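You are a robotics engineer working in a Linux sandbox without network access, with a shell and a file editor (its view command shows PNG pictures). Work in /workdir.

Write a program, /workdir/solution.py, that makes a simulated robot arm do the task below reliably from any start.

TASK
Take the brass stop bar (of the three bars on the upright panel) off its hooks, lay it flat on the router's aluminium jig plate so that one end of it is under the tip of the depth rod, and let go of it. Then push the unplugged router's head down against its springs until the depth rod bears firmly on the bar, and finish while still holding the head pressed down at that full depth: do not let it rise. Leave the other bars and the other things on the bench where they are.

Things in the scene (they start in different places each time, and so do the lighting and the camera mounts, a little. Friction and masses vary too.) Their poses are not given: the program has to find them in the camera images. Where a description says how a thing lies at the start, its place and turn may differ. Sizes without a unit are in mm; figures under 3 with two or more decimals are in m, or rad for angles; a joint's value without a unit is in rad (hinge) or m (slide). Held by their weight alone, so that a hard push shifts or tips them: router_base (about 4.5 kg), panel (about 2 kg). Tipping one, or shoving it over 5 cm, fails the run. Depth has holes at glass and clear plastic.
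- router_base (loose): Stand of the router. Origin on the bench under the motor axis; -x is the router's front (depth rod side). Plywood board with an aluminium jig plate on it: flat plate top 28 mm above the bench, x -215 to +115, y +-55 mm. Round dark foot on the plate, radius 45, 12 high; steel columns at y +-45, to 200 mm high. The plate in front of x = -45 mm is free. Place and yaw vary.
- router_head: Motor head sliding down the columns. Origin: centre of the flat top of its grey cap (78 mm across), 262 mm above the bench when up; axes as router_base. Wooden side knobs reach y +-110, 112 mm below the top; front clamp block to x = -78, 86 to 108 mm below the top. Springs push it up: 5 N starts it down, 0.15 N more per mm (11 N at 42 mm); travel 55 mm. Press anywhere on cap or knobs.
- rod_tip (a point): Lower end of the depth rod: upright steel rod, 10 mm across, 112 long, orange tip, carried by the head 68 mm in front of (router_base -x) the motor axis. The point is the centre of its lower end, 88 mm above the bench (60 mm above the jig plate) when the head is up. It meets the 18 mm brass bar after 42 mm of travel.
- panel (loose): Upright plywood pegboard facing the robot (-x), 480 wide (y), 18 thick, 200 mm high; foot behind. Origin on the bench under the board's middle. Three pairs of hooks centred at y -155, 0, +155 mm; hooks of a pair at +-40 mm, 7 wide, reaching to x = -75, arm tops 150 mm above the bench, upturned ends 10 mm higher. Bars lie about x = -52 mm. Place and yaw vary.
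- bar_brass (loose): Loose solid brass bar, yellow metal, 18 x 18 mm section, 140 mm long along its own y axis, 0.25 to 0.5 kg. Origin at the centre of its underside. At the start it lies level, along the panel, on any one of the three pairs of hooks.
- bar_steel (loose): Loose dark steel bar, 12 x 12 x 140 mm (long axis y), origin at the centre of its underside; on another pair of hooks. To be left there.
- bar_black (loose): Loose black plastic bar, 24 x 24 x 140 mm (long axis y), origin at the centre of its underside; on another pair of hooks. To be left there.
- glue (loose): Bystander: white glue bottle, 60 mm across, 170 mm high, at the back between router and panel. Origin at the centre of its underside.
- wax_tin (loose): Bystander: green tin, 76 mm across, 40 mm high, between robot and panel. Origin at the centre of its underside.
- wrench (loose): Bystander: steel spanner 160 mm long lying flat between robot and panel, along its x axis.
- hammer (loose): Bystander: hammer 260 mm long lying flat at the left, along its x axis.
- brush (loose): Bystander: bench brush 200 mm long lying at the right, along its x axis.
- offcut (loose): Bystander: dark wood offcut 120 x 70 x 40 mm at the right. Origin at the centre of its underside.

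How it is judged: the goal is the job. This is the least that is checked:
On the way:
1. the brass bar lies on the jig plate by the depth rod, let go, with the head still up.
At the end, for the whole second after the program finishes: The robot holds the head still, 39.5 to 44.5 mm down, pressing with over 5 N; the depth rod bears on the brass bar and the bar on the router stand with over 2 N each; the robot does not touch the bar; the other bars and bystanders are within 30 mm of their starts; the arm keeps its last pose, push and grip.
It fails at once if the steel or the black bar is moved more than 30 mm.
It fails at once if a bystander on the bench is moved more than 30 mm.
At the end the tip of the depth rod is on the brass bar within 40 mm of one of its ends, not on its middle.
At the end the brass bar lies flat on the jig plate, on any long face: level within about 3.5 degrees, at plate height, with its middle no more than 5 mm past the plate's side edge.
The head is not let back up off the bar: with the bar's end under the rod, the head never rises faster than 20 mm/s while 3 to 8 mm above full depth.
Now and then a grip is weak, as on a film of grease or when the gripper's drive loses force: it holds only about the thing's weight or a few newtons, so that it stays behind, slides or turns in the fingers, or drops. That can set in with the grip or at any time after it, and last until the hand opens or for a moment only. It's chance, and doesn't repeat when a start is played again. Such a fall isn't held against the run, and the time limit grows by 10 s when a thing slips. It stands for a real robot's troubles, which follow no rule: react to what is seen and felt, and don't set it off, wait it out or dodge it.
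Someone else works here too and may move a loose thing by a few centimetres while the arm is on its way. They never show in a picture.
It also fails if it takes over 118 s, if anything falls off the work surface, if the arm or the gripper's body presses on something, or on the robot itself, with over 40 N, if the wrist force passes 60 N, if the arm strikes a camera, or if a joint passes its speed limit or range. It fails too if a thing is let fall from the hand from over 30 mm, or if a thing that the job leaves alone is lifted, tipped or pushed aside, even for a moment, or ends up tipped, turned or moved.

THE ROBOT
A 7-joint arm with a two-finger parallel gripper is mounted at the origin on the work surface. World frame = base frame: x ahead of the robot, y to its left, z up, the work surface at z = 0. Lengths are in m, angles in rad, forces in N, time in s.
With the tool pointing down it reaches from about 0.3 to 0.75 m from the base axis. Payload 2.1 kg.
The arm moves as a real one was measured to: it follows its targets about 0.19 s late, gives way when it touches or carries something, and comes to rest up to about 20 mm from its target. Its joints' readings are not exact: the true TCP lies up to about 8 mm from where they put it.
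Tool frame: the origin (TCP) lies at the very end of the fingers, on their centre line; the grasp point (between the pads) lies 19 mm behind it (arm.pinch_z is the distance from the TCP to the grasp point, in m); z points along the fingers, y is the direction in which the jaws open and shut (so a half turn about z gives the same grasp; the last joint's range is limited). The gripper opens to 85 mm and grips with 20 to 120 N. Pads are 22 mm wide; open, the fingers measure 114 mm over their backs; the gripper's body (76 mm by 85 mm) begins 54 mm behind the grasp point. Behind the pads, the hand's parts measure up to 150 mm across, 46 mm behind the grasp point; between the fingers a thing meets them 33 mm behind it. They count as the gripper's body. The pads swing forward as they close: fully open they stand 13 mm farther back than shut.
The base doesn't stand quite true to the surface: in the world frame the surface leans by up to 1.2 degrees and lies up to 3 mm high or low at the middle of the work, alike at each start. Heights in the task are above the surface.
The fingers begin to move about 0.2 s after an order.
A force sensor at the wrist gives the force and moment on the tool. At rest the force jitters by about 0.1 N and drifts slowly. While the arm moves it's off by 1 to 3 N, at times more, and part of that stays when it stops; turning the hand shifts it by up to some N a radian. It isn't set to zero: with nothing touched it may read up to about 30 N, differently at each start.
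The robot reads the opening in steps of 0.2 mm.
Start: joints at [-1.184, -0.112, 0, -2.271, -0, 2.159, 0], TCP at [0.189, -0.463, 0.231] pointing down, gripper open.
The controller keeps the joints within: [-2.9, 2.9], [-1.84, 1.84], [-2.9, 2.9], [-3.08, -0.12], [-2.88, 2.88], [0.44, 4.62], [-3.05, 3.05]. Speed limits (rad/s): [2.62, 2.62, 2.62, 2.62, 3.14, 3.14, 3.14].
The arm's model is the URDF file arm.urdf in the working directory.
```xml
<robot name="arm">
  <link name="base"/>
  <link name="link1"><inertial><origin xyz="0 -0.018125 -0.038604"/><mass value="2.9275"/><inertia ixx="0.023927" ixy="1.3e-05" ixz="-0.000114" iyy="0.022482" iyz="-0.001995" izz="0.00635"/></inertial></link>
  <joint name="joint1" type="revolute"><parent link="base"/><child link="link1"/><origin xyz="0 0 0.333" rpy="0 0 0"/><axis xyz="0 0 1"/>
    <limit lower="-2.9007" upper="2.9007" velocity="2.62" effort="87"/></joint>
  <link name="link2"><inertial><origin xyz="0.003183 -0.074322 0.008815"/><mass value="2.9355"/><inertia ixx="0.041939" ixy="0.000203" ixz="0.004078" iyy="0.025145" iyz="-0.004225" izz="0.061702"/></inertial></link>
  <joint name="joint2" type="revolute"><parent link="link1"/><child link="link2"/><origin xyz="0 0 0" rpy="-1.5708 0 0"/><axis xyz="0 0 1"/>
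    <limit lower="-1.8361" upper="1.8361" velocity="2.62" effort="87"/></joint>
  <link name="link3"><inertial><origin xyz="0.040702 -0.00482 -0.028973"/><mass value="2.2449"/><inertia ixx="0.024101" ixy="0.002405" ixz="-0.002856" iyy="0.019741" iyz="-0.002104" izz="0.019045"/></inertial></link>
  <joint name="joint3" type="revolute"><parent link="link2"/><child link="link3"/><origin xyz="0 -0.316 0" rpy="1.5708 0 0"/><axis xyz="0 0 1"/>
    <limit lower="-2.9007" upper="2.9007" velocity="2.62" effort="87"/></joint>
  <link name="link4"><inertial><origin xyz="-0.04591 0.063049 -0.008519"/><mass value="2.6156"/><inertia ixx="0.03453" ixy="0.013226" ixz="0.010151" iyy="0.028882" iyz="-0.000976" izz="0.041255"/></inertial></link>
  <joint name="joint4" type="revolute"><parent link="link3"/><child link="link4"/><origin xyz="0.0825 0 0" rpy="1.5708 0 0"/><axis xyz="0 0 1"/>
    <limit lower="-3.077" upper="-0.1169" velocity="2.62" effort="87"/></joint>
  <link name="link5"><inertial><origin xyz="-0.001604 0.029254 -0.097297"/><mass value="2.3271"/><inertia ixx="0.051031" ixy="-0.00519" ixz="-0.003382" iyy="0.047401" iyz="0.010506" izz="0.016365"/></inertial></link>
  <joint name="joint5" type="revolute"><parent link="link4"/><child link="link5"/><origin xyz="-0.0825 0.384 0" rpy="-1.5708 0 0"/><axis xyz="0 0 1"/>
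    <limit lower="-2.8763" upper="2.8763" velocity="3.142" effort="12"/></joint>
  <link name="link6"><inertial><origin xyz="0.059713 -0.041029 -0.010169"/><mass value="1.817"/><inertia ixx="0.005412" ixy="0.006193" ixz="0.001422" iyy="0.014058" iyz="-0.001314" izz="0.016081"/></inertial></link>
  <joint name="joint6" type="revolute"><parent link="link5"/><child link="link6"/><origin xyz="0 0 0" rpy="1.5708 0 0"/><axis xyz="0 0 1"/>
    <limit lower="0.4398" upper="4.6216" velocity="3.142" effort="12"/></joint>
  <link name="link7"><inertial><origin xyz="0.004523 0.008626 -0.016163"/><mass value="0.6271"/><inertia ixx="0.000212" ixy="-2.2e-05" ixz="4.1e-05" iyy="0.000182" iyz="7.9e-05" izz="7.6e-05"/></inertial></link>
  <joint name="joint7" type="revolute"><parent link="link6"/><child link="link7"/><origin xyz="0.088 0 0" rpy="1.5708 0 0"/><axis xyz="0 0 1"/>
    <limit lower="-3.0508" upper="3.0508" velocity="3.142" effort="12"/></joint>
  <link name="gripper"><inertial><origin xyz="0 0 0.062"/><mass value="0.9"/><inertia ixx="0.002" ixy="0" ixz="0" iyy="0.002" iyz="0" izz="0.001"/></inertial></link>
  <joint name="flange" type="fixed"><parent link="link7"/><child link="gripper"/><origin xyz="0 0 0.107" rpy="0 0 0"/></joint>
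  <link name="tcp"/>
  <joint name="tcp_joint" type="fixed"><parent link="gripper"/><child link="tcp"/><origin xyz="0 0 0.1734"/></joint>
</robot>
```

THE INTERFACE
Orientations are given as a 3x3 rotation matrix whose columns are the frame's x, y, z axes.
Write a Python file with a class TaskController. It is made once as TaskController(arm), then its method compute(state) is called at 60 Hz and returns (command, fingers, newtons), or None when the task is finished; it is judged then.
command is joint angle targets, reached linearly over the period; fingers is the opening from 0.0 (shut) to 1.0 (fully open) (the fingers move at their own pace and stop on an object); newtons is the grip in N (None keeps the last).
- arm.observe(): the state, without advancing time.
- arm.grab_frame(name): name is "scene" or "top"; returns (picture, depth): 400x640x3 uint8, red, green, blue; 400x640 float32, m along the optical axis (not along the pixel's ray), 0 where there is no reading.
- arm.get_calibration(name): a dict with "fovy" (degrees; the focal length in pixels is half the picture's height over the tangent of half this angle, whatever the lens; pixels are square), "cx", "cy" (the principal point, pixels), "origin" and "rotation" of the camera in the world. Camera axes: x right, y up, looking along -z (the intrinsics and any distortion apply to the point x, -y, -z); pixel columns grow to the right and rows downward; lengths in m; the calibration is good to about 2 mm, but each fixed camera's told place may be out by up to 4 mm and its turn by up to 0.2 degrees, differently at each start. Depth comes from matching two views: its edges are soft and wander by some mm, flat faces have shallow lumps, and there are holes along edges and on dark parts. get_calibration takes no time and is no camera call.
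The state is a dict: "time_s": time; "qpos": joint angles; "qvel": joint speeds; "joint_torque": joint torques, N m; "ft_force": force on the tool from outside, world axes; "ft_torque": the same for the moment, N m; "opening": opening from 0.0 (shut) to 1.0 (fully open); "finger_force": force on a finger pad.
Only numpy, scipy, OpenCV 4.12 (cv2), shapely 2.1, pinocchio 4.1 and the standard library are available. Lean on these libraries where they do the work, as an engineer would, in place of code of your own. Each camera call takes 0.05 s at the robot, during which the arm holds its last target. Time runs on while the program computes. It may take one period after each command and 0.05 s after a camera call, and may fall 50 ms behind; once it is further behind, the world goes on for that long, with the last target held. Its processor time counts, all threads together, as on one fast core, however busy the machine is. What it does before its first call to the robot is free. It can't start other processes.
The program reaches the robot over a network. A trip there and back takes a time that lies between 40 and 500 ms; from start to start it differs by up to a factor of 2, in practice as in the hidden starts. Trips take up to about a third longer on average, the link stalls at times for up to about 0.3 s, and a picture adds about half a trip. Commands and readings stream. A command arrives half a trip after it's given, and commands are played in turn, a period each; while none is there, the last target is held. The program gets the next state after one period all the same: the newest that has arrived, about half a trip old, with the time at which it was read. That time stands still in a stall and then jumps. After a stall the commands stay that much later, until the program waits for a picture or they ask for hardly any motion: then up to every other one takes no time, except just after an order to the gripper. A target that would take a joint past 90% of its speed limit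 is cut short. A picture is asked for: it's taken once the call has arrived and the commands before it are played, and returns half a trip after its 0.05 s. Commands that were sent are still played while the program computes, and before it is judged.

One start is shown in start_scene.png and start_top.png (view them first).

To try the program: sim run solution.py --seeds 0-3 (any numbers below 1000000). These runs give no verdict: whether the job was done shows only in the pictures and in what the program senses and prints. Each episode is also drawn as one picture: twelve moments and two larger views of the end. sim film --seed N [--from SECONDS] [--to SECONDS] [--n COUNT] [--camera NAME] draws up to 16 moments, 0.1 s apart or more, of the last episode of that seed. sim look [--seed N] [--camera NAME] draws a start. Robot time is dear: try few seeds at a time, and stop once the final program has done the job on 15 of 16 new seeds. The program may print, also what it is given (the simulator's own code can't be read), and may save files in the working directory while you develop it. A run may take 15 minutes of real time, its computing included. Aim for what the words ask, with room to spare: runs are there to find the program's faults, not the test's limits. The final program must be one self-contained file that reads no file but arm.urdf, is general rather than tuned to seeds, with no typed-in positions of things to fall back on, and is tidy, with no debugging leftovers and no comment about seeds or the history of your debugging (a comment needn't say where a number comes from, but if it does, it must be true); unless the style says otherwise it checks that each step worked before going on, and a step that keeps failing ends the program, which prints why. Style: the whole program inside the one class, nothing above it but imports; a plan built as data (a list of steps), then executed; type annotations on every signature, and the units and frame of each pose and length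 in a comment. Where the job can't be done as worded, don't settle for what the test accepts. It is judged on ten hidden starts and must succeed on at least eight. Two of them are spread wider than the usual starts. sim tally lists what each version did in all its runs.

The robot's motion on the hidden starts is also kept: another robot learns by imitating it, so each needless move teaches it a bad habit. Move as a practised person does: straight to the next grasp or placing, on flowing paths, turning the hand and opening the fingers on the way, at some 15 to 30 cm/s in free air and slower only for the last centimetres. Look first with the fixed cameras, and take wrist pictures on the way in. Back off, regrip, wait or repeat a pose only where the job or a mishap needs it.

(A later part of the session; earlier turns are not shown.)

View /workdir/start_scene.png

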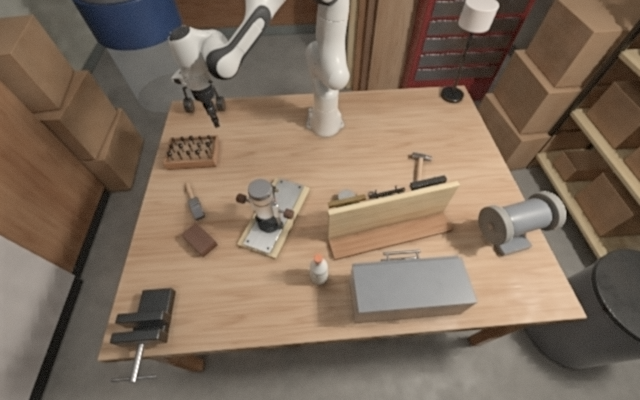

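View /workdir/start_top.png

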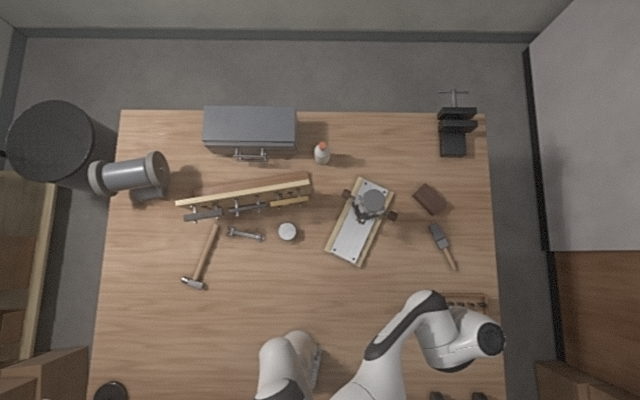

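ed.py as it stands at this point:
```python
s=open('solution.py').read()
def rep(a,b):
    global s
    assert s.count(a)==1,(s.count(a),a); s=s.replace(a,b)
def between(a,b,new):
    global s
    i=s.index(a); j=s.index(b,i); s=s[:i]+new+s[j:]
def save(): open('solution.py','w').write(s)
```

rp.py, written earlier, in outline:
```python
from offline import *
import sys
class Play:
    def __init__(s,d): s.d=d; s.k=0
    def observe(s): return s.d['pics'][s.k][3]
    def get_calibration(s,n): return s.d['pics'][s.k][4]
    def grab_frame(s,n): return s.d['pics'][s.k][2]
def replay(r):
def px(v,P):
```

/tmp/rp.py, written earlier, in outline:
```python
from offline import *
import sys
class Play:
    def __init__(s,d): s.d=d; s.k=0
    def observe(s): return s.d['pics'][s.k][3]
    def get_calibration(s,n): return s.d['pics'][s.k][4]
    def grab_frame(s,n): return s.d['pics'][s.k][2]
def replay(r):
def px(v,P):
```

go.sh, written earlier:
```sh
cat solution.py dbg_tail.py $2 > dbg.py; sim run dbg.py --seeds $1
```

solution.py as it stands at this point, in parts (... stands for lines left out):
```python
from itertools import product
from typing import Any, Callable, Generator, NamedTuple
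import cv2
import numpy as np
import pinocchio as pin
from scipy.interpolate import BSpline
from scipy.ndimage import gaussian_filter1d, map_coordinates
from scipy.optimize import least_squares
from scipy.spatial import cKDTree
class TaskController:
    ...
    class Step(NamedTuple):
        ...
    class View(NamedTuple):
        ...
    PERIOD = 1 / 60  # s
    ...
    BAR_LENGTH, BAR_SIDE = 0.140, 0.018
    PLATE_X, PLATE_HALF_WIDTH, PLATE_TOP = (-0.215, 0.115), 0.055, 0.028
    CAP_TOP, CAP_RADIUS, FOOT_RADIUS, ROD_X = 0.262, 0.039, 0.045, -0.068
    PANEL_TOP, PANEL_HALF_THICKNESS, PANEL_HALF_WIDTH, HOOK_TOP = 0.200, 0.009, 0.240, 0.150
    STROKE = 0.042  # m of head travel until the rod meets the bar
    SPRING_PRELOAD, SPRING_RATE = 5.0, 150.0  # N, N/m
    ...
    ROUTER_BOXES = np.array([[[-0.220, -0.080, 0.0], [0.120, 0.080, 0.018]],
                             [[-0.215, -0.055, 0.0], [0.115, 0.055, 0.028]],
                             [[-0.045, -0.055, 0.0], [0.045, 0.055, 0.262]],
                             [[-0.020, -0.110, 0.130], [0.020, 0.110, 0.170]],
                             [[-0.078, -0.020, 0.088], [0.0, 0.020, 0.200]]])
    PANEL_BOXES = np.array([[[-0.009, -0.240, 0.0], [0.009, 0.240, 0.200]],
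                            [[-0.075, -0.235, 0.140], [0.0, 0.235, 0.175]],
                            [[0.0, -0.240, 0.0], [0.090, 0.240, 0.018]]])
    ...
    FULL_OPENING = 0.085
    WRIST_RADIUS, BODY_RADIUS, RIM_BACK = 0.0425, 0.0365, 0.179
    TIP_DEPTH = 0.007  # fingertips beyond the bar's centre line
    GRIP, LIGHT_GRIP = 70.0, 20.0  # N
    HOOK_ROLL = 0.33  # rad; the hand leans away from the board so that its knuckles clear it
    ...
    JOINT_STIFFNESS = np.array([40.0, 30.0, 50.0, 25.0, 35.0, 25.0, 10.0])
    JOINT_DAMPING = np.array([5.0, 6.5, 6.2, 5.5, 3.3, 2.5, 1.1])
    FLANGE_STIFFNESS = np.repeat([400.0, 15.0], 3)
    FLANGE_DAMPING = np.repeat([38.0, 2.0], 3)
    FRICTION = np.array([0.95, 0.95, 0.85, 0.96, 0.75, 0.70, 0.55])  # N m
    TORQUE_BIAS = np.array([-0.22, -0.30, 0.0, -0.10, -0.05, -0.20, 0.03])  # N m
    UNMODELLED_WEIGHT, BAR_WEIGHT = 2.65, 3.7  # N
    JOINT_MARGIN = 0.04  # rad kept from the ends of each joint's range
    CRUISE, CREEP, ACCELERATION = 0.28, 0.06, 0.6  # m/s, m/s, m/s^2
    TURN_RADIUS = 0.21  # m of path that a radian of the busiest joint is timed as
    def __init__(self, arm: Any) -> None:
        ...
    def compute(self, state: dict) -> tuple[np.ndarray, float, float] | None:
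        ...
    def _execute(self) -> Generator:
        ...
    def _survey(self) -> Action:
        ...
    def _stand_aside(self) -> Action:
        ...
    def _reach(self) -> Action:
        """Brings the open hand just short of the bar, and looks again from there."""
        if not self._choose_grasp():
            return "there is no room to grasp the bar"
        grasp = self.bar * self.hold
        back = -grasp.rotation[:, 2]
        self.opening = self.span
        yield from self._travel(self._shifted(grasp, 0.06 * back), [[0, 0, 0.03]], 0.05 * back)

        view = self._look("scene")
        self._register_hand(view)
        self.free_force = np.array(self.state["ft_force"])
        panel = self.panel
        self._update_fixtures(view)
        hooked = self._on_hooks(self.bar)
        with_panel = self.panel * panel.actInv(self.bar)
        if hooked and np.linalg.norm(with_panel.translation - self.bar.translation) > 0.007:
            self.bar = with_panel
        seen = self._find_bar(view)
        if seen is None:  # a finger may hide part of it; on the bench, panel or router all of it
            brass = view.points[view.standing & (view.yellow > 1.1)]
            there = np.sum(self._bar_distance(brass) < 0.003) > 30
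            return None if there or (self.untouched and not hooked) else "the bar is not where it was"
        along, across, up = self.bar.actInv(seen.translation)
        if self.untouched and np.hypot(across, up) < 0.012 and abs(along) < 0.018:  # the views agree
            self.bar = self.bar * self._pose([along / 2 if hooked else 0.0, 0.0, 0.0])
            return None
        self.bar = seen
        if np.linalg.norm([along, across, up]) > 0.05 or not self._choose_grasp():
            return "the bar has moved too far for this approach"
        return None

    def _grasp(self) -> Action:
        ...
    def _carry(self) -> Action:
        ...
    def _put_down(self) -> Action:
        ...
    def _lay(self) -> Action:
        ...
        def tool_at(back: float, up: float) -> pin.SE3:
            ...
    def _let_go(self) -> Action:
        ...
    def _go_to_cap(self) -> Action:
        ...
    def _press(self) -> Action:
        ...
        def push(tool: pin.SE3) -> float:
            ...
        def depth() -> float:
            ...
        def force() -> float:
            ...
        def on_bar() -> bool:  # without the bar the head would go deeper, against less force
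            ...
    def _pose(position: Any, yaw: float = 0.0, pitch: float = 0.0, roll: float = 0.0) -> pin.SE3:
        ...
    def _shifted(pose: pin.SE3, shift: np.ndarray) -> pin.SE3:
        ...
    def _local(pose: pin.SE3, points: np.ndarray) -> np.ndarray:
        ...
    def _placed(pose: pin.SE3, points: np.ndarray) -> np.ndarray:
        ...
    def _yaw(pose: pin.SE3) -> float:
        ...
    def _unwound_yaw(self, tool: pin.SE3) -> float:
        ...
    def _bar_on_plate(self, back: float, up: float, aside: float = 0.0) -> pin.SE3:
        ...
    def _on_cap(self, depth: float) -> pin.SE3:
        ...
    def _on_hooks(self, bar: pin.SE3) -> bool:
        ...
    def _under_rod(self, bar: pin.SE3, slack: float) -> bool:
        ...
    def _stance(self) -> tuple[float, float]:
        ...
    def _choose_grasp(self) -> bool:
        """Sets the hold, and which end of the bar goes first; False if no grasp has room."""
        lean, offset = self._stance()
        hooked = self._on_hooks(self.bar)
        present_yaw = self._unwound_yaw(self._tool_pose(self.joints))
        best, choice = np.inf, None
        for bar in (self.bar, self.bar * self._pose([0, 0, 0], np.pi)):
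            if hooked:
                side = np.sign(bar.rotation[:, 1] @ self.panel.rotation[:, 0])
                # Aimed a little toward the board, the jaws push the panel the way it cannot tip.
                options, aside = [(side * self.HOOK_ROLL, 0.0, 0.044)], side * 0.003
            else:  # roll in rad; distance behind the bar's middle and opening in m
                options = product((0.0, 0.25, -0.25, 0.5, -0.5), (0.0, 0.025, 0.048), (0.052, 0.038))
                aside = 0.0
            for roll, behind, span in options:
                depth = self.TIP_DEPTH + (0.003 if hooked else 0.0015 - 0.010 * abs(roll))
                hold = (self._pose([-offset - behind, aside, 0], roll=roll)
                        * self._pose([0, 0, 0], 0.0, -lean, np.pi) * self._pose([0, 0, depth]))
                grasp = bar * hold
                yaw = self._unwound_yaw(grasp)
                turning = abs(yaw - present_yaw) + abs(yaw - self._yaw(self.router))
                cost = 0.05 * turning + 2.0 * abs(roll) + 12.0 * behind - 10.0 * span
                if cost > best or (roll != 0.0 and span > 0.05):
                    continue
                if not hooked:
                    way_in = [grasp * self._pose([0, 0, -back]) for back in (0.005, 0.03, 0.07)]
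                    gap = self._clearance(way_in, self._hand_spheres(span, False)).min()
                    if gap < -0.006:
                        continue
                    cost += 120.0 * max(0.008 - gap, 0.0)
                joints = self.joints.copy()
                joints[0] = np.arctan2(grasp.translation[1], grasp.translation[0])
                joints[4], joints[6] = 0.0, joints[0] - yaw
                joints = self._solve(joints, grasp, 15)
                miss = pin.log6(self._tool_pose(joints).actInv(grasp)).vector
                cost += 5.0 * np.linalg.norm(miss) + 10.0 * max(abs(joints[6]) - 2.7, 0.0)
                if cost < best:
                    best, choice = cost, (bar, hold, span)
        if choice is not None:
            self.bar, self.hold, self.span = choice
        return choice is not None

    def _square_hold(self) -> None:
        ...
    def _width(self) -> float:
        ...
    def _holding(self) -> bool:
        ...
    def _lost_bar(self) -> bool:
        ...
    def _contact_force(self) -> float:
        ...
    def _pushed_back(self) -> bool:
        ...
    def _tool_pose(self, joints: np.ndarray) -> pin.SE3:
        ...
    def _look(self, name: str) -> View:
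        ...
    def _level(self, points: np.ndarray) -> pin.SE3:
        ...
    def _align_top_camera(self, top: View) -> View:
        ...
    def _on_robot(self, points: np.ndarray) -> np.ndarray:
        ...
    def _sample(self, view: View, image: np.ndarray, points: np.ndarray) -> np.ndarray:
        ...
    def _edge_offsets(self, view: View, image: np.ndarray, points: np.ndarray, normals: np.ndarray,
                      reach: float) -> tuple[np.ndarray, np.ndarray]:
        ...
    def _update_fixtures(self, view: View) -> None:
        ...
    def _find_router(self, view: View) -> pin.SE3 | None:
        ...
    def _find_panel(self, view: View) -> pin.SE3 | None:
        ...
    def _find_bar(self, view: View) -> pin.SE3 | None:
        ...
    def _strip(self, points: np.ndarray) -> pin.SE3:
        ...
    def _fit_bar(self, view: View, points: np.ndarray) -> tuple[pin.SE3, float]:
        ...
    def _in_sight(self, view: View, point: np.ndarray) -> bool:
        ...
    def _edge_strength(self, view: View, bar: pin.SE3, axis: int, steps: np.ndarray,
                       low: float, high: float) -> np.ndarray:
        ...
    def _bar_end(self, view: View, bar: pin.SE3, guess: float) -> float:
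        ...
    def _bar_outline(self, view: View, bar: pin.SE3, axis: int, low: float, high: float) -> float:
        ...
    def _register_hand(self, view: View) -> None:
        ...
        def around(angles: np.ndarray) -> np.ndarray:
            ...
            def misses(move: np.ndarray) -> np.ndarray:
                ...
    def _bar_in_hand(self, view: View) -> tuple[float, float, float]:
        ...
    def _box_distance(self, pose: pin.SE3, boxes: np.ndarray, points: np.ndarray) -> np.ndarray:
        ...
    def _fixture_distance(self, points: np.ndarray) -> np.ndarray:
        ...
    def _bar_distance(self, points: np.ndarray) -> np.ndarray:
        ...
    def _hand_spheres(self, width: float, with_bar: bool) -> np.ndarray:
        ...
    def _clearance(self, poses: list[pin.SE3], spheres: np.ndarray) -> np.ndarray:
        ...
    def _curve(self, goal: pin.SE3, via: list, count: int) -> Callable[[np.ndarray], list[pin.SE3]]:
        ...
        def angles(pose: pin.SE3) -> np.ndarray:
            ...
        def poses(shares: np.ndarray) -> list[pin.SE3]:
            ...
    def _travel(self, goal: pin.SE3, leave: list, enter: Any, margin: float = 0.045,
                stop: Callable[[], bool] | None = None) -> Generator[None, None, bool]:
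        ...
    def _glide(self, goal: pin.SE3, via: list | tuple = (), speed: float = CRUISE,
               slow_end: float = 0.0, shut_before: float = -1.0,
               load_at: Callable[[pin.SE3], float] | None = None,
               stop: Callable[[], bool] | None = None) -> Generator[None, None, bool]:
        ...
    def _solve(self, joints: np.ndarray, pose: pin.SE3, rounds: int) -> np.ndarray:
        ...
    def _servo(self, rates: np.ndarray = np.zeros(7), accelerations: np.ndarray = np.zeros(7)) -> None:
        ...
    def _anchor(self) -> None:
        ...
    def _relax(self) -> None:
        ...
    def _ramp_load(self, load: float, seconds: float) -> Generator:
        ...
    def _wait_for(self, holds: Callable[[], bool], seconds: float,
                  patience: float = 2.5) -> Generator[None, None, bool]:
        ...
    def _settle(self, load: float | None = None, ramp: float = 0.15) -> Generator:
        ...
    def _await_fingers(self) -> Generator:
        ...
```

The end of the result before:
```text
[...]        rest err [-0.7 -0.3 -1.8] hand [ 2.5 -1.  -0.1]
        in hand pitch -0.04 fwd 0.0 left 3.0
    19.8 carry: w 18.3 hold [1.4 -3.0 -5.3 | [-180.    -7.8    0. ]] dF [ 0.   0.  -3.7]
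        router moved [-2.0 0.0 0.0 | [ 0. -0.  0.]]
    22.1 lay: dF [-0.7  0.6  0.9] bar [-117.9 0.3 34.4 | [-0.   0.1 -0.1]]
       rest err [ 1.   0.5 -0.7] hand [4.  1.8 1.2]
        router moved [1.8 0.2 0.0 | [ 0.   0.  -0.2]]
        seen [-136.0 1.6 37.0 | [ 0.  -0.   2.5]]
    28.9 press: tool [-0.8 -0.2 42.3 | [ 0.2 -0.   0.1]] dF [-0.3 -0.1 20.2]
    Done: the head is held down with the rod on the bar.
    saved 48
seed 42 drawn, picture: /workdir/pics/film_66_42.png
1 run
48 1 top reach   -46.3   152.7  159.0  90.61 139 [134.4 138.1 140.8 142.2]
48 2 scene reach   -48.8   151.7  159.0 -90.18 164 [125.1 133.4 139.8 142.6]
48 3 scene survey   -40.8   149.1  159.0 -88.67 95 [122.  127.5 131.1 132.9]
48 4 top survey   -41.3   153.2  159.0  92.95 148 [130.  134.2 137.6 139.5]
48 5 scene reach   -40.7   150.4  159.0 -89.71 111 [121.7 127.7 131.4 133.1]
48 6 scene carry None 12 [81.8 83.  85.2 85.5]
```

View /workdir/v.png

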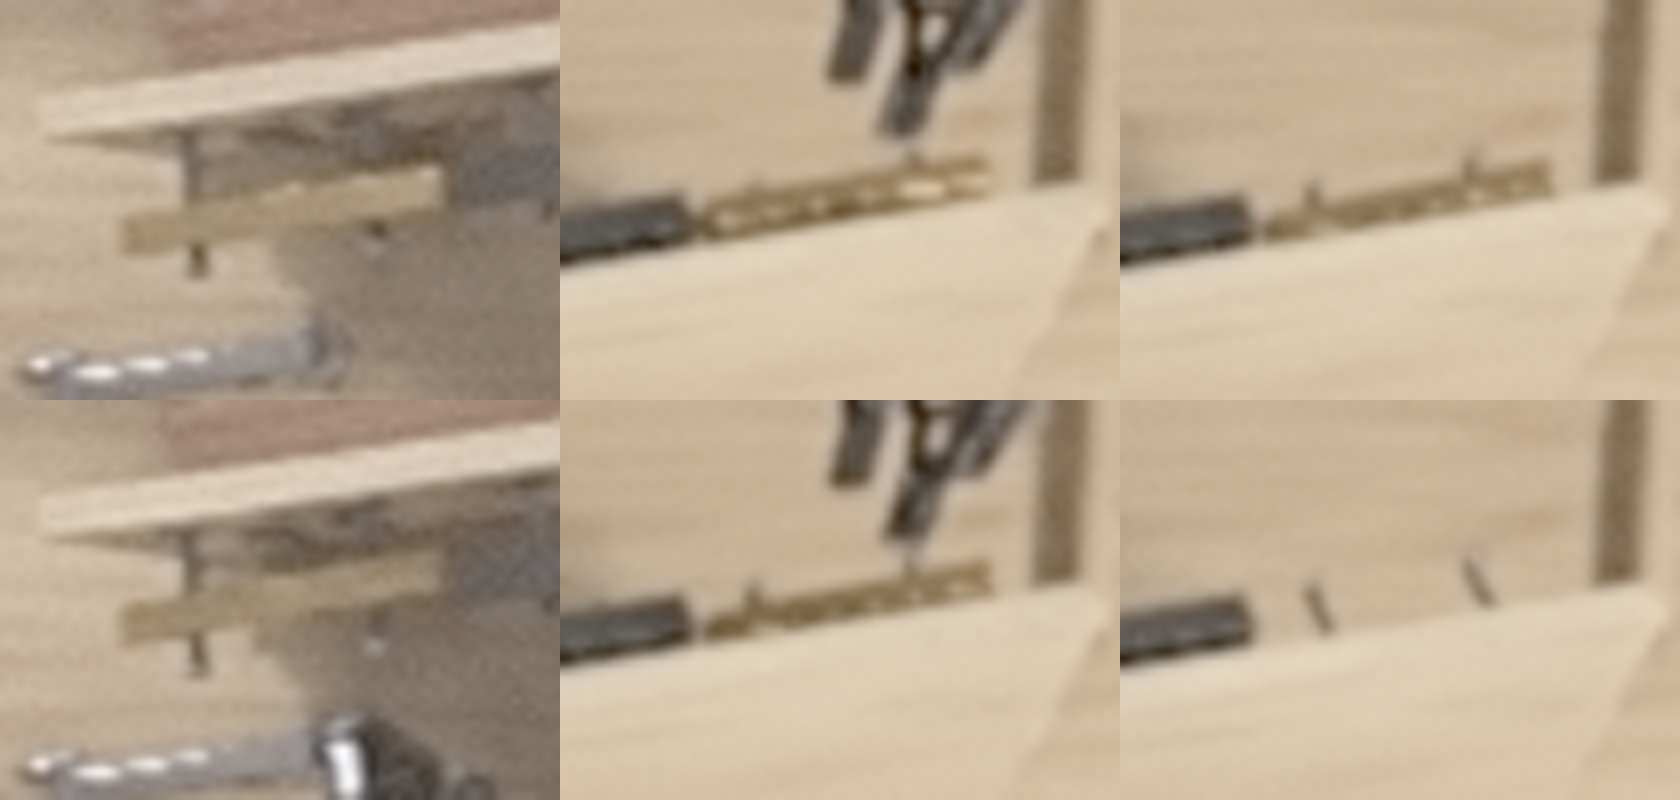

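```bash
cd /workdir && python - <<'E'
from ed import *
rep("""        if seen is None:  # a finger may hide part of it; on the bench, panel or router all of it
""","""        if seen is None:  # hand, panel or router may hide it: then the survey's finding stands
""")
rep("""there or (self.untouched and not hooked) else""","""there or self.untouched else""")
rep("""                options, aside = [(side * self.HOOK_ROLL, 0.0, 0.044)], side * 0.003
""","""                # A bar that has slid up to the board leaves less room for that, and for the knuckles.
                tight = np.clip((self.panel.actInv(bar.translation)[0] + 0.043) / 0.015, 0.0, 1.0)
                options = [(side * (self.HOOK_ROLL + 0.10 * tight), 0.0, 0.044 - 0.004 * tight)]
                aside = side * 0.003 * (1.0 - tight)
""")
save()
E
cat > z4.py <<'E'
from rp import *
ims=[]
for r in sys.argv[1:]:
    for k,n,c,v,d in replay(r):
        if k==len(d['pics'])-1:
            c.bar=B=c._bar_on_plate(0,0); b=c._find_bar(v)
            print(r,f(None if b is None else c.router.actInv(b)))
            P=c._placed(B,np.array([[x,y,.009] for x in (-.07,.07) for y in(-.009,.009)]))
            if b is not None: P=np.vstack([P,c._placed(b,np.array([[x,0,.009] for x in (-.07,.07)]))])
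            ims.append(zoom(v,P,B.translation,30,22,8))
ims+= [ims[0]*0]*(-len(ims)%4)
cv2.imwrite('v.png',np.vstack([np.hstack(ims[i:i+4]) for i in range(0,len(ims),4)]))
E
python z4.py 45 46 47 48 28 29 30 31
```

View /workdir/v.png

```text
45  -122.5     1.9   37.0   0.55
46  -118.1     0.6   37.0   1.10
47  -122.8     1.5   37.0  -0.14
48  -136.0     1.6   37.0   2.47
28  -121.5     0.1   37.0   0.84
29  -117.3     3.4   37.0   1.38
30  -108.9    -0.5   37.0  -1.11
31  -111.3     5.0   37.0   0.87
```

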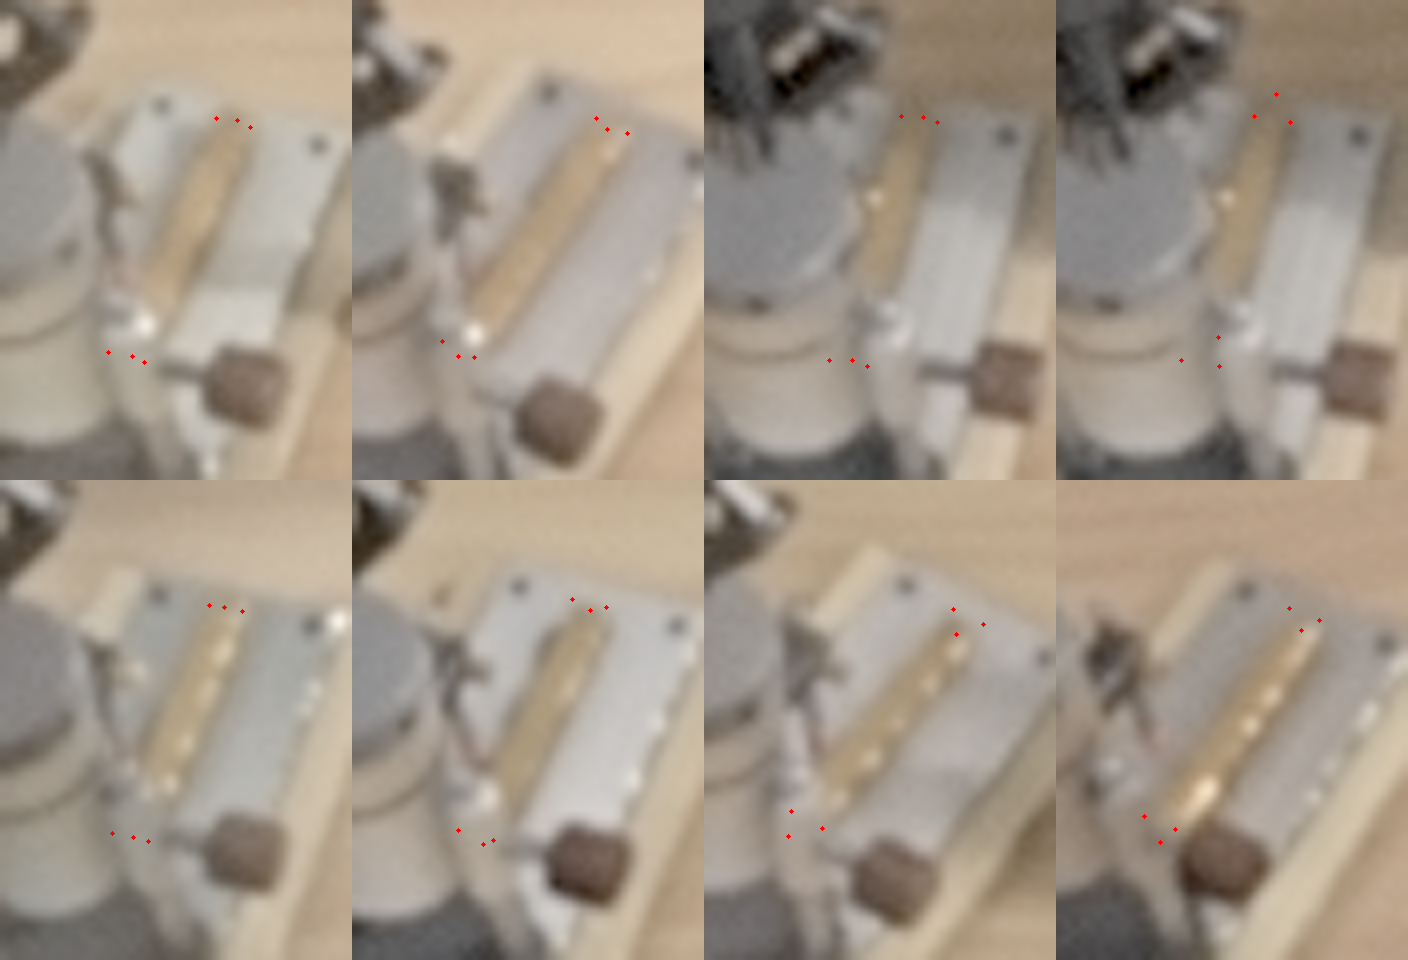

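```bash
cd /workdir && cat > inj3.py <<'E'

Dbg=TaskController
class TaskController(Dbg):
    def __init__(s,arm):
        super().__init__(arm); s.n=0; s.k=0
    def compute(s,st):
        r=super().compute(st)
        if r is None: return r
        if s.cur=='grasp' and s.n: s.n=0; s.k+=1
        if s.cur=='carry' or s.n: s.n+=1
        if 3<s.n<30 and s.k<2: return r[0],.26,r[2]
        return r
E
sh go.sh 42,38,39 inj3.py 2>&1 | grep -v "rest err\|let go\|go to cap: $" | cut -c 1-190; sim tally | tail -1
```

```text
seed 42: ran (37.84 s, 0.53 s of it while the program computed)
  peaks (forces smoothed over 0.04 s; joint_speed as a share of its limit): {'wrist_N': 20.15, 'joint_speed': 0.44}
  printed:
    1.0 survey: R[616.6 -260.7 0.0 | [  0.    0.  -12.6]] P[478.4 125.6 0.0 | [ 0.  -0.  10.5]] B[405.0 267.3 159.0 | [  0.   -0.  101.1]]
        seen [-48.2 150.8 159.0 | [  0.    0.  -90.5]]
    5.3 reach: bar on panel [-45.9 152.2 159.0 | [  0.    0.  -89.6]]
    7.2 grasp: err [ 0.3 -0.3  0.7] w 18.3 ff 69 hold [1.2 0.0 -5.3 | [-180.    -7.8    0. ]] dF [-0.2 -0.3 -1.4]
    8.8 carry: w 0.0 hold [1.2 0.0 -5.3 | [-180.    -7.8    0. ]] dF [-1.   1.2  0.5]
    8.8 s, carry: the bar slipped out of the fingers
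    10.9 survey: R[616.8 -260.9 0.0 | [  0.    0.  -12.6]] P[478.8 124.6 0.0 | [ 0.  -0.  10.4]] B[412.2 268.6 159.0 | [  0.   -0.  102.6]]
        seen [-41.3 151.3 159.0 | [  0.    0.  -89.2]]
    13.3 reach: bar on panel [-40.0 152.6 159.0 | [  0.    0.  -87.7]]
    15.1 grasp: err [ 0.1 -0.5  0.9] w 18.5 ff 69 hold [1.3 0.0 -4.8 | [-180.    -7.8    0. ]] dF [ 0.1 -0.2 -1.9]
    16.7 carry: w 0.0 hold [1.3 0.0 -4.8 | [-180.    -7.8    0. ]] dF [-1.6  0.6  0.3]
    16.7 s, carry: the bar slipped out of the fingers
    18.9 survey: R[616.7 -260.8 0.0 | [  0.    0.  -12.6]] P[478.1 127.1 0.0 | [ 0.  -0.  10.4]] B[418.6 269.5 159.0 | [  0.  -0. 105.]]
        seen None
    21.2 reach: bar on panel [-32.9 152.7 159.0 | [  0.    0.  -85.4]]
    23.0 grasp: err [-2.1 -0.2  3.8] w 18.6 ff 65 hold [0.4 0.0 -1.1 | [-180.    -7.8    0. ]] dF [-0.  -0.  -0.8]
        in hand pitch 0.08 fwd 0.0 left 3.0
    27.5 carry: w 18.6 hold [0.4 -3.0 -1.1 | [-180.    -7.8    0. ]] dF [ 0.   0.  -3.7]
        router moved [-2.1 -0.0 0.0 | [ 0.  0. -0.]]
    29.7 lay: dF [-0.6  0.2  2.2] bar [-117.6 0.0 35.9 | [-0.  -0.  -0.1]]
        seen None
    36.1 press: tool [-0.8 -0.4 42.4 | [ 0.2 -0.   0.1]] dF [ 0.2 -0.  20.4]
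    Done: the head is held down with the rod on the bar.
    saved 50
seed 38: ran (26.81 s, 0.39 s of it while the program computed)
  peaks (forces smoothed over 0.04 s; joint_speed as a share of its limit): {'wrist_N': 20.83, 'joint_speed': 0.43}; upsets: ['router_base was moved 34 mm at 16.2 s']
  printed:
    0.8 survey: R[621.5 -352.4 0.0 | [  0.    0.  -14.6]] P[526.5 98.2 0.0 | [ 0.  -0.   8.3]] B[479.0 91.7 159.0 | [ 0.  -0.  98.5]]
        seen [-51.0 -0.5 159.0 | [  0.    0.  -90.1]]
    4.4 reach: bar on panel [-47.6 -0.4 159.0 | [  0.    0.  -89.9]]
    6.1 grasp: err [ 0.4 -0.3  0.7] w 18.5 ff 68 hold [1.4 0.0 -5.3 | [-180.    -7.5    0. ]] dF [-0.1 -0.3 -2.9]
    7.5 carry: w 0.0 hold [1.4 0.0 -5.3 | [-180.    -7.5    0. ]] dF [-0.3  0.4 -0.4]
    7.5 s, carry: the bar slipped out of the fingers
    9.2 survey: R[621.3 -352.4 0.0 | [  0.    0.  -14.6]] P[526.0 99.4 0.0 | [ 0.  -0.   8.4]] B[485.3 92.3 159.0 | [ 0.  -0.  99.7]]
        seen [-42.4 8.5 159.0 | [  0.    0.  -89.5]]
    11.4 reach: bar on panel [-41.6 3.8 159.0 | [  0.    0.  -88.5]]
    13.2 grasp: err [ 0.4 -0.4  0.7] w 18.5 ff 68 hold [1.4 0.0 -5.1 | [-180.    -7.5    0. ]] dF [-0.2  0.4 -2.1]
        router moved [13.4 -31.1 0.0 | [ 0.  -0.   0.2]]
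        in hand pitch 0.08 fwd 0.0 left 3.0
    16.9 carry: w 18.5 hold [1.4 -3.0 -5.1 | [-180.    -7.5    0. ]] dF [ 0.   0.  -3.7]
    19.2 lay: dF [-2.3  1.7  2.8] bar [-120.6 0.2 35.8 | [0. 0. 0.]]
        seen [-118.1 -1.6 37.0 | [ 0.   0.  -0.7]]
    25.3 press: tool [-7.6 -0.7 40.8 | [-0.  -0.1 -0. ]] dF [ 0.2 -0.  20.8]
    Done: the head is held down with the rod on the bar.
    saved 49
seed 39: ran (38.81 s, 0.52 s of it while the program computed)
  peaks (forces smoothed over 0.04 s; joint_speed as a share of its limit): {'wrist_N': 21.93, 'joint_speed': 0.44}
  printed:
    1.1 survey: R[535.0 -380.2 0.0 | [  0.   0. -25.]] P[520.3 285.5 0.0 | [ 0.  -0.   2.3]] B[468.2 285.6 159.0 | [ 0.  -0.  92.1]]
        seen [-50.0 -0.8 159.0 | [  0.    0.  -89.5]]
    5.5 reach: bar on panel [-51.6 0.3 159.0 | [  0.    0.  -90.2]]
    7.4 grasp: err [-0.3 -0.8  0.6] w 18.3 ff 69 hold [1.6 0.0 -5.4 | [-180.    -7.9    0. ]] dF [-0.4  0.2 -1.7]
    9.1 carry: w 0.0 hold [1.6 0.0 -5.4 | [-180.    -7.9    0. ]] dF [-2.1  1.3  0.4]
    9.1 s, carry: the bar slipped out of the fingers
    11.1 survey: R[535.0 -380.3 0.0 | [  0.    0.  -24.9]] P[520.1 284.9 0.0 | [ 0.  -0.   2.5]] B[474.8 288.4 159.0 | [ 0.  -0.  92.9]]
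        seen [-41.2 -3.1 159.0 | [  0.    0.  -91.1]]
    13.5 reach: bar on panel [-45.2 0.3 159.0 | [  0.    0.  -89.4]]
    15.4 grasp: err [-0.1 -0.6  0.7] w 18.5 ff 69 hold [1.5 0.0 -5.3 | [-180.    -7.9    0. ]] dF [-0.5 -0.1 -2.2]
    17.0 carry: w 0.0 hold [1.5 0.0 -5.3 | [-180.    -7.9    0. ]] dF [-0.   2.4  0.5]
    17.0 s, carry: the bar slipped out of the fingers
    19.4 survey: R[535.1 -380.4 0.0 | [  0.   0. -25.]] P[520.2 286.6 0.0 | [ 0.  -0.   2.2]] B[481.0 288.8 159.0 | [ 0.  -0.  94.4]]
        seen [-37.1 9.4 159.0 | [  0.    0.  -87.5]]
    21.6 reach: bar on panel [-38.9 7.2 159.0 | [  0.    0.  -87.9]]
    23.5 grasp: err [-0.7 -0.2  2.4] w 18.6 ff 69 hold [1.0 0.0 -3.2 | [-180.    -7.9    0. ]] dF [-0.4 -0.2 -0.5]
        in hand pitch 0.00 fwd 0.0 left 1.5
    28.1 carry: w 18.6 hold [1.0 -1.5 -3.2 | [-180.    -7.9    0. ]] dF [ 0.   0.  -3.7]
    30.3 lay: dF [-0.5  0.2 -3.5] bar [-120.5 0.0 36.0 | [-0.   0.1 -0. ]]
        router moved [-1.9 0.1 0.0 | [ 0. -0.  0.]]
        seen [-113.6 3.2 37.0 | [ 0.   0.  -0.4]]
    37.1 press: tool [-0.1 0.1 38.7 | [0.1 0.2 0.1]] dF [-0.3 -0.2 22.3]
    Done: the head is held down with the rod on the bar.
    saved 51
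seed 38 drawn, picture: /workdir/pics/film_69_38.png
seed 39 drawn, picture: /workdir/pics/film_69_39.png
seed 42 drawn, picture: /workdir/pics/film_69_42.png
3 run
The program as it stands hasn't run.
```

```bash
cd /workdir && sim run solution.py --seeds 48-55 | grep -v drawn; sim tally | tail -2
```

```text
seed 48: ran (22.54 s, 0.25 s of it while the program computed)
  peaks (forces smoothed over 0.04 s; joint_speed as a share of its limit): {'wrist_N': 20.26, 'joint_speed': 0.45}; upsets: ['router_base was moved 16 mm at 11.4 s']
  printed:
    Done: the head is held down with the rod on the bar.
seed 49: ran (21.47 s, 0.24 s of it while the program computed)
  peaks (forces smoothed over 0.04 s; joint_speed as a share of its limit): {'wrist_N': 20.3, 'joint_speed': 0.43}; upsets: ['router_base was moved 26 mm at 10.6 s']
  printed:
    11.9 s, lay: the bar is off its place by -0 mm along and -25 mm across
    Done: the head is held down with the rod on the bar.
seed 50: ran (22.18 s, 0.25 s of it while the program computed)
  peaks (forces smoothed over 0.04 s; joint_speed as a share of its limit): {'wrist_N': 21.09, 'joint_speed': 0.44}
  printed:
    Done: the head is held down with the rod on the bar.
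seed 51: ran (19.18 s, 0.18 s of it while the program computed)
  peaks (forces smoothed over 0.04 s; joint_speed as a share of its limit): {'wrist_N': 21.62, 'joint_speed': 0.47}
  printed:
    Done: the head is held down with the rod on the bar.
seed 52: ran (19.22 s, 0.23 s of it while the program computed)
  peaks (forces smoothed over 0.04 s; joint_speed as a share of its limit): {'wrist_N': 20.48, 'joint_speed': 0.46}
  printed:
    Done: the head is held down with the rod on the bar.
seed 53: ran (22.72 s, 0.22 s of it while the program computed)
  peaks (forces smoothed over 0.04 s; joint_speed as a share of its limit): {'wrist_N': 20.03, 'joint_speed': 0.44}
  printed:
    Done: the head is held down with the rod on the bar.
seed 54: ran (20.98 s, 0.25 s of it while the program computed)
  peaks (forces smoothed over 0.04 s; joint_speed as a share of its limit): {'wrist_N': 19.89, 'joint_speed': 0.43}; upsets: ['router_base was moved 30 mm at 10.8 s']
  printed:
    12.0 s, lay: the bar is off its place by 13 mm along and 27 mm across
    Done: the head is held down with the rod on the bar.
seed 55: ran (18.65 s, 0.26 s of it while the program computed)
  peaks (forces smoothed over 0.04 s; joint_speed as a share of its limit): {'wrist_N': 20.1, 'joint_speed': 0.46}; upsets: ['router_base was moved 21 mm at 8.4 s']
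  printed:
    Done: the head is held down with the rod on the bar.
8 run
version 16, dbg.py: 3 runs, on seeds 38-39,42; peak wrist force 22 N, highest fall 2 mm, largest shift of a thing to be left alone 2 mm
version 17, solution.py as it stands: 8 runs, on seeds 48-55; peak wrist force 22 N, highest fall 2 mm, largest shift of a thing to be left alone 0 mm
```

```bash
cd /workdir && sim run solution.py --seeds 56-63 | grep -v drawn; sim tally | tail -1; ls pics | grep -E "_(4[89]|5[0-9]|6[0-3])\.png" | tr '\n' ' '
```

```text
seed 56: ran (27.48 s, 0.3 s of it while the program computed)
  peaks (forces smoothed over 0.04 s; joint_speed as a share of its limit): {'wrist_N': 19.44, 'joint_speed': 0.44}
  printed:
    16.4 s, go to cap: the bar does not lie under the rod
    Done: the head is held down with the rod on the bar.
seed 57: ran (23.53 s, 0.25 s of it while the program computed)
  peaks (forces smoothed over 0.04 s; joint_speed as a share of its limit): {'wrist_N': 21.23, 'joint_speed': 0.43}
  printed:
    Done: the head is held down with the rod on the bar.
seed 58: ran (20.23 s, 0.14 s of it while the program computed)
  peaks (forces smoothed over 0.04 s; joint_speed as a share of its limit): {'wrist_N': 20.5, 'joint_speed': 0.44}; upsets: ['router_base was moved 17 mm at 9.4 s']
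  printed:
    Done: the head is held down with the rod on the bar.
seed 59: ran (22.72 s, 0.25 s of it while the program computed)
  peaks (forces smoothed over 0.04 s; joint_speed as a share of its limit): {'wrist_N': 21.04, 'joint_speed': 0.44}; upsets: ['router_base was moved 15 mm at 12.2 s']
  printed:
    13.4 s, lay: the bar is off its place by -2 mm along and 14 mm across
    Done: the head is held down with the rod on the bar.
seed 60: ran (27.26 s, 0.34 s of it while the program computed)
  peaks (forces smoothed over 0.04 s; joint_speed as a share of its limit): {'wrist_N': 20.69, 'joint_speed': 0.44}
  printed:
    7.5 s, carry: the bar slipped out of the fingers
    Done: the head is held down with the rod on the bar.
seed 61: ran (21.66 s, 0.27 s of it while the program computed)
  peaks (forces smoothed over 0.04 s; joint_speed as a share of its limit): {'wrist_N': 21.3, 'joint_speed': 0.44}; upsets: ['router_base was moved 24 mm at 10.5 s']
  printed:
    Done: the head is held down with the rod on the bar.
seed 62: ran (19.62 s, 0.25 s of it while the program computed)
  peaks (forces smoothed over 0.04 s; joint_speed as a share of its limit): {'wrist_N': 20.87, 'joint_speed': 0.46}; upsets: ['router_base was moved 25 mm at 9.4 s']
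  printed:
    Done: the head is held down with the rod on the bar.
seed 63: ran (22.39 s, 0.25 s of it while the program computed)
  peaks (forces smoothed over 0.04 s; joint_speed as a share of its limit): {'wrist_N': 20.4, 'joint_speed': 0.43}; upsets: ['router_base was moved 30 mm at 11.5 s']
  printed:
    13.0 s, lay: the bar is off its place by 9 mm along and 6 mm across
    Done: the head is held down with the rod on the bar.
8 run
version 17, solution.py as it stands: 16 runs, on seeds 48-63; peak wrist force 22 N, highest fall 2 mm, largest shift of a thing to be left alone 1 mm
film_77_48.png film_77_49.png film_77_50.png film_77_51.png film_77_52.png film_77_53.png film_77_54.png film_77_55.png film_85_56.png film_85_57.png film_85_58.png film_85_59.png film_85_60.png film_85_61.png film_85_62.png film_85_63.png
```

```bash
cd /workdir && python - <<'E'
import cv2,numpy as np,glob
ims=[]
for s in range(48,64):
    im=cv2.imread(glob.glob(f'pics/film_*_{s}.png')[0])[675+130:675+370,600+110:600+510]
    im=cv2.resize(im,None,fx=1.15,fy=1.15,interpolation=cv2.INTER_CUBIC); cv2.putText(im,str(s),(5,20),0,.7,(0,255,255),2); ims.append(im)
cv2.imwrite('v.png',np.vstack([np.hstack(ims[i:i+4]) for i in range(0,16,4)]))
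E
sim film --seed 56 --from 19 --to 21 --n 1 --camera top
```

View /workdir/v.png

```text
picture: /workdir/pics/part_7_56.png
```

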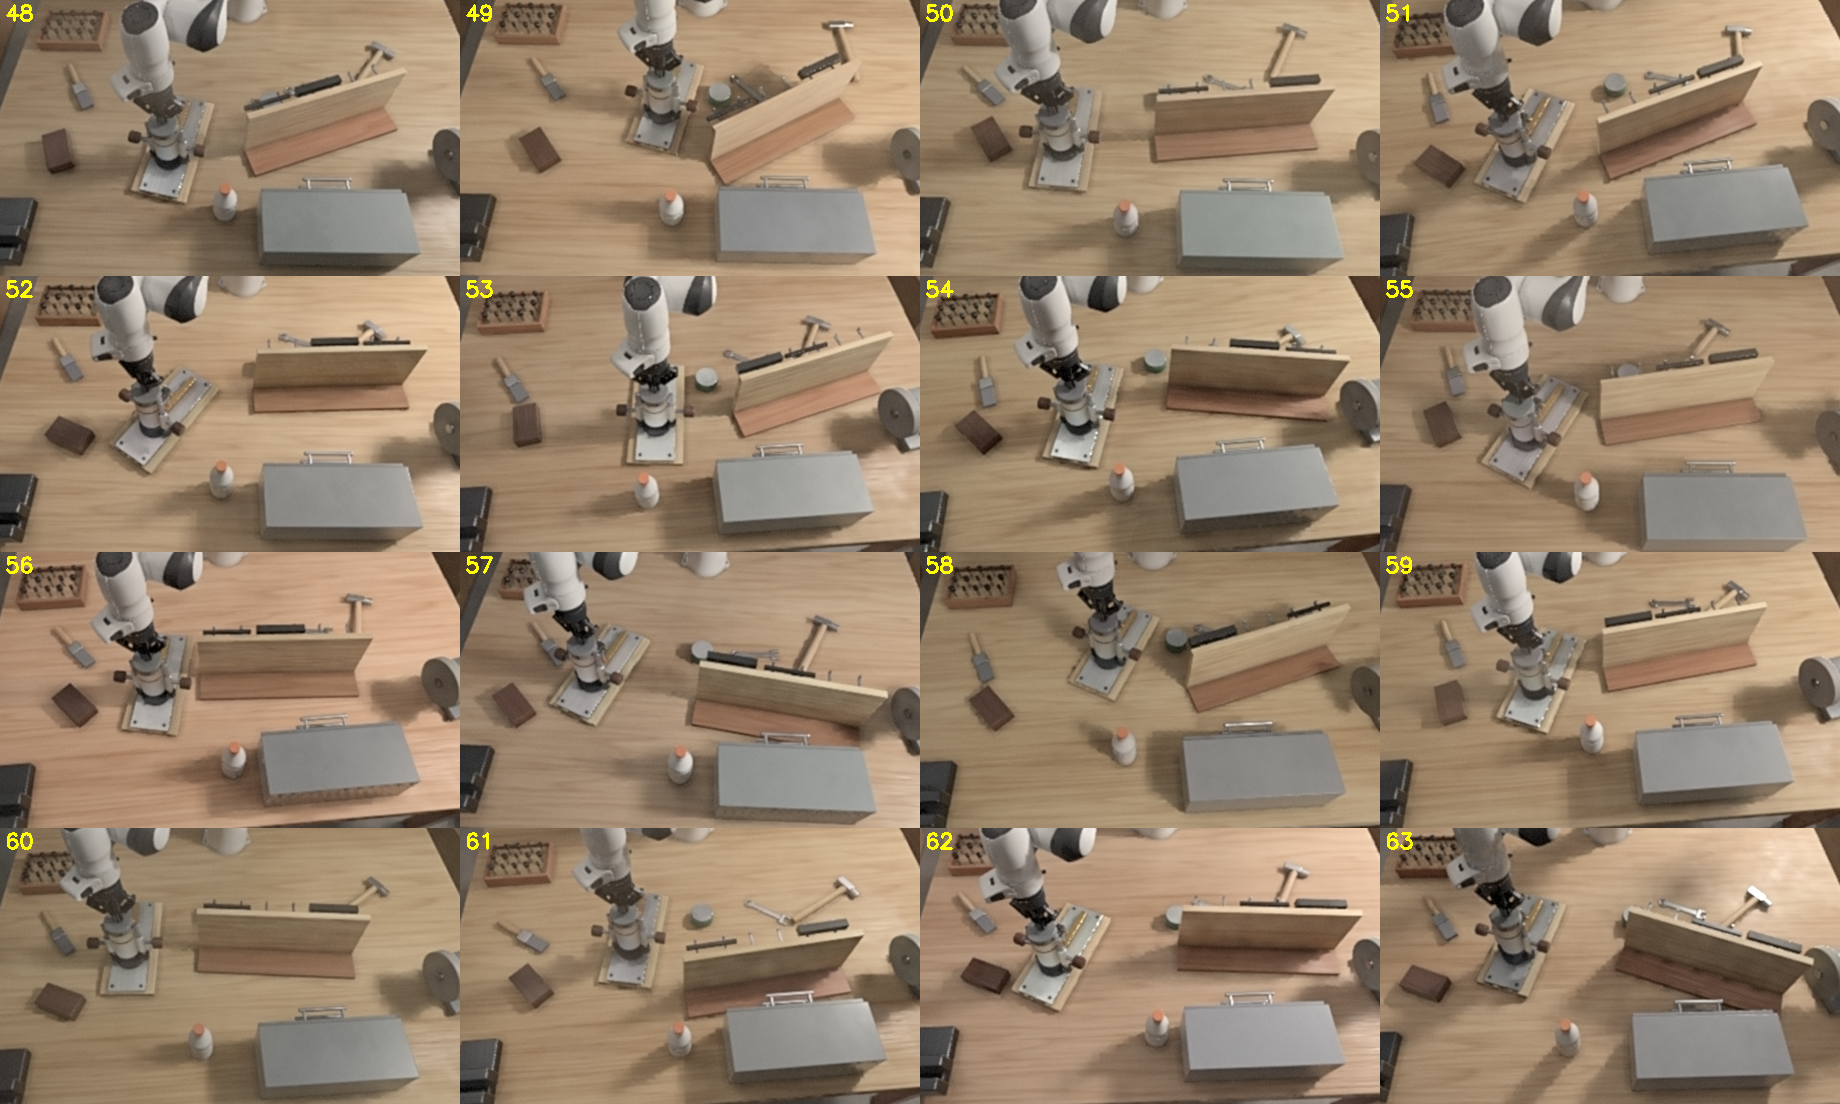

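View /workdir/pics/part_7_56.png

```bash
cd /workdir && grep -nE "seed|debug|TODO|open\(|pickle" solution.py; grep -n "print(" solution.py; head -14 solution.py; sim tally | tail -1
```

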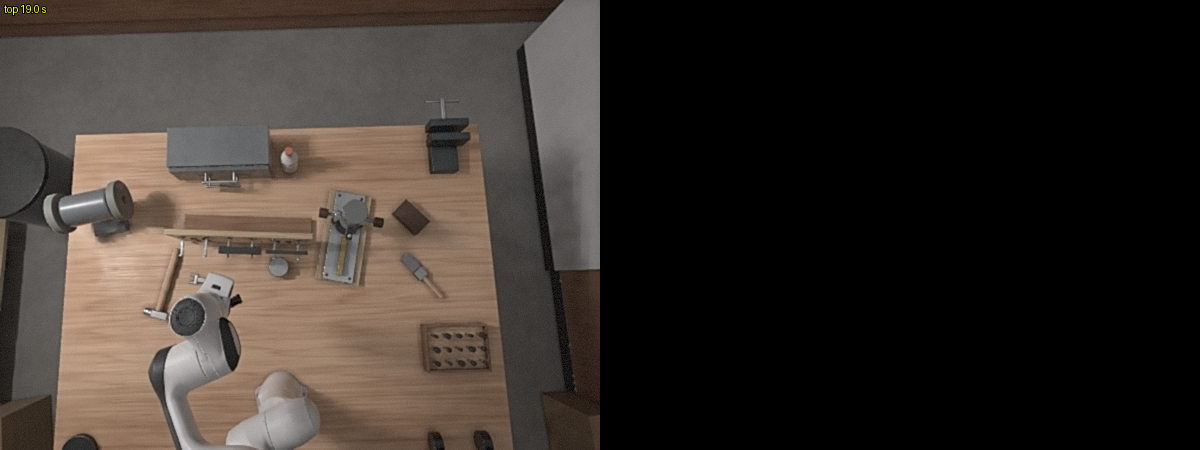

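```text
155:            print(f"{self.state['time_s']:.1f} s, {name}: {fault}")
157:                print(f"Giving up: '{name}' failed {step.tries} times.")
160:        print("Done: the head is held down with the rod on the bar.")
from itertools import product
from typing import Any, Callable, Generator, NamedTuple

import cv2
import numpy as np
import pinocchio as pin
from scipy.interpolate import BSpline
from scipy.ndimage import gaussian_filter1d, map_coordinates
from scipy.optimize import least_squares
from scipy.spatial import cKDTree


class TaskController:
    """Lays the brass bar under the router's depth rod, then presses the head down onto it.
version 17, solution.py as it stands: 16 runs, on seeds 48-63; peak wrist force 22 N, highest fall 2 mm, largest shift of a thing to be left alone 1 mm
```

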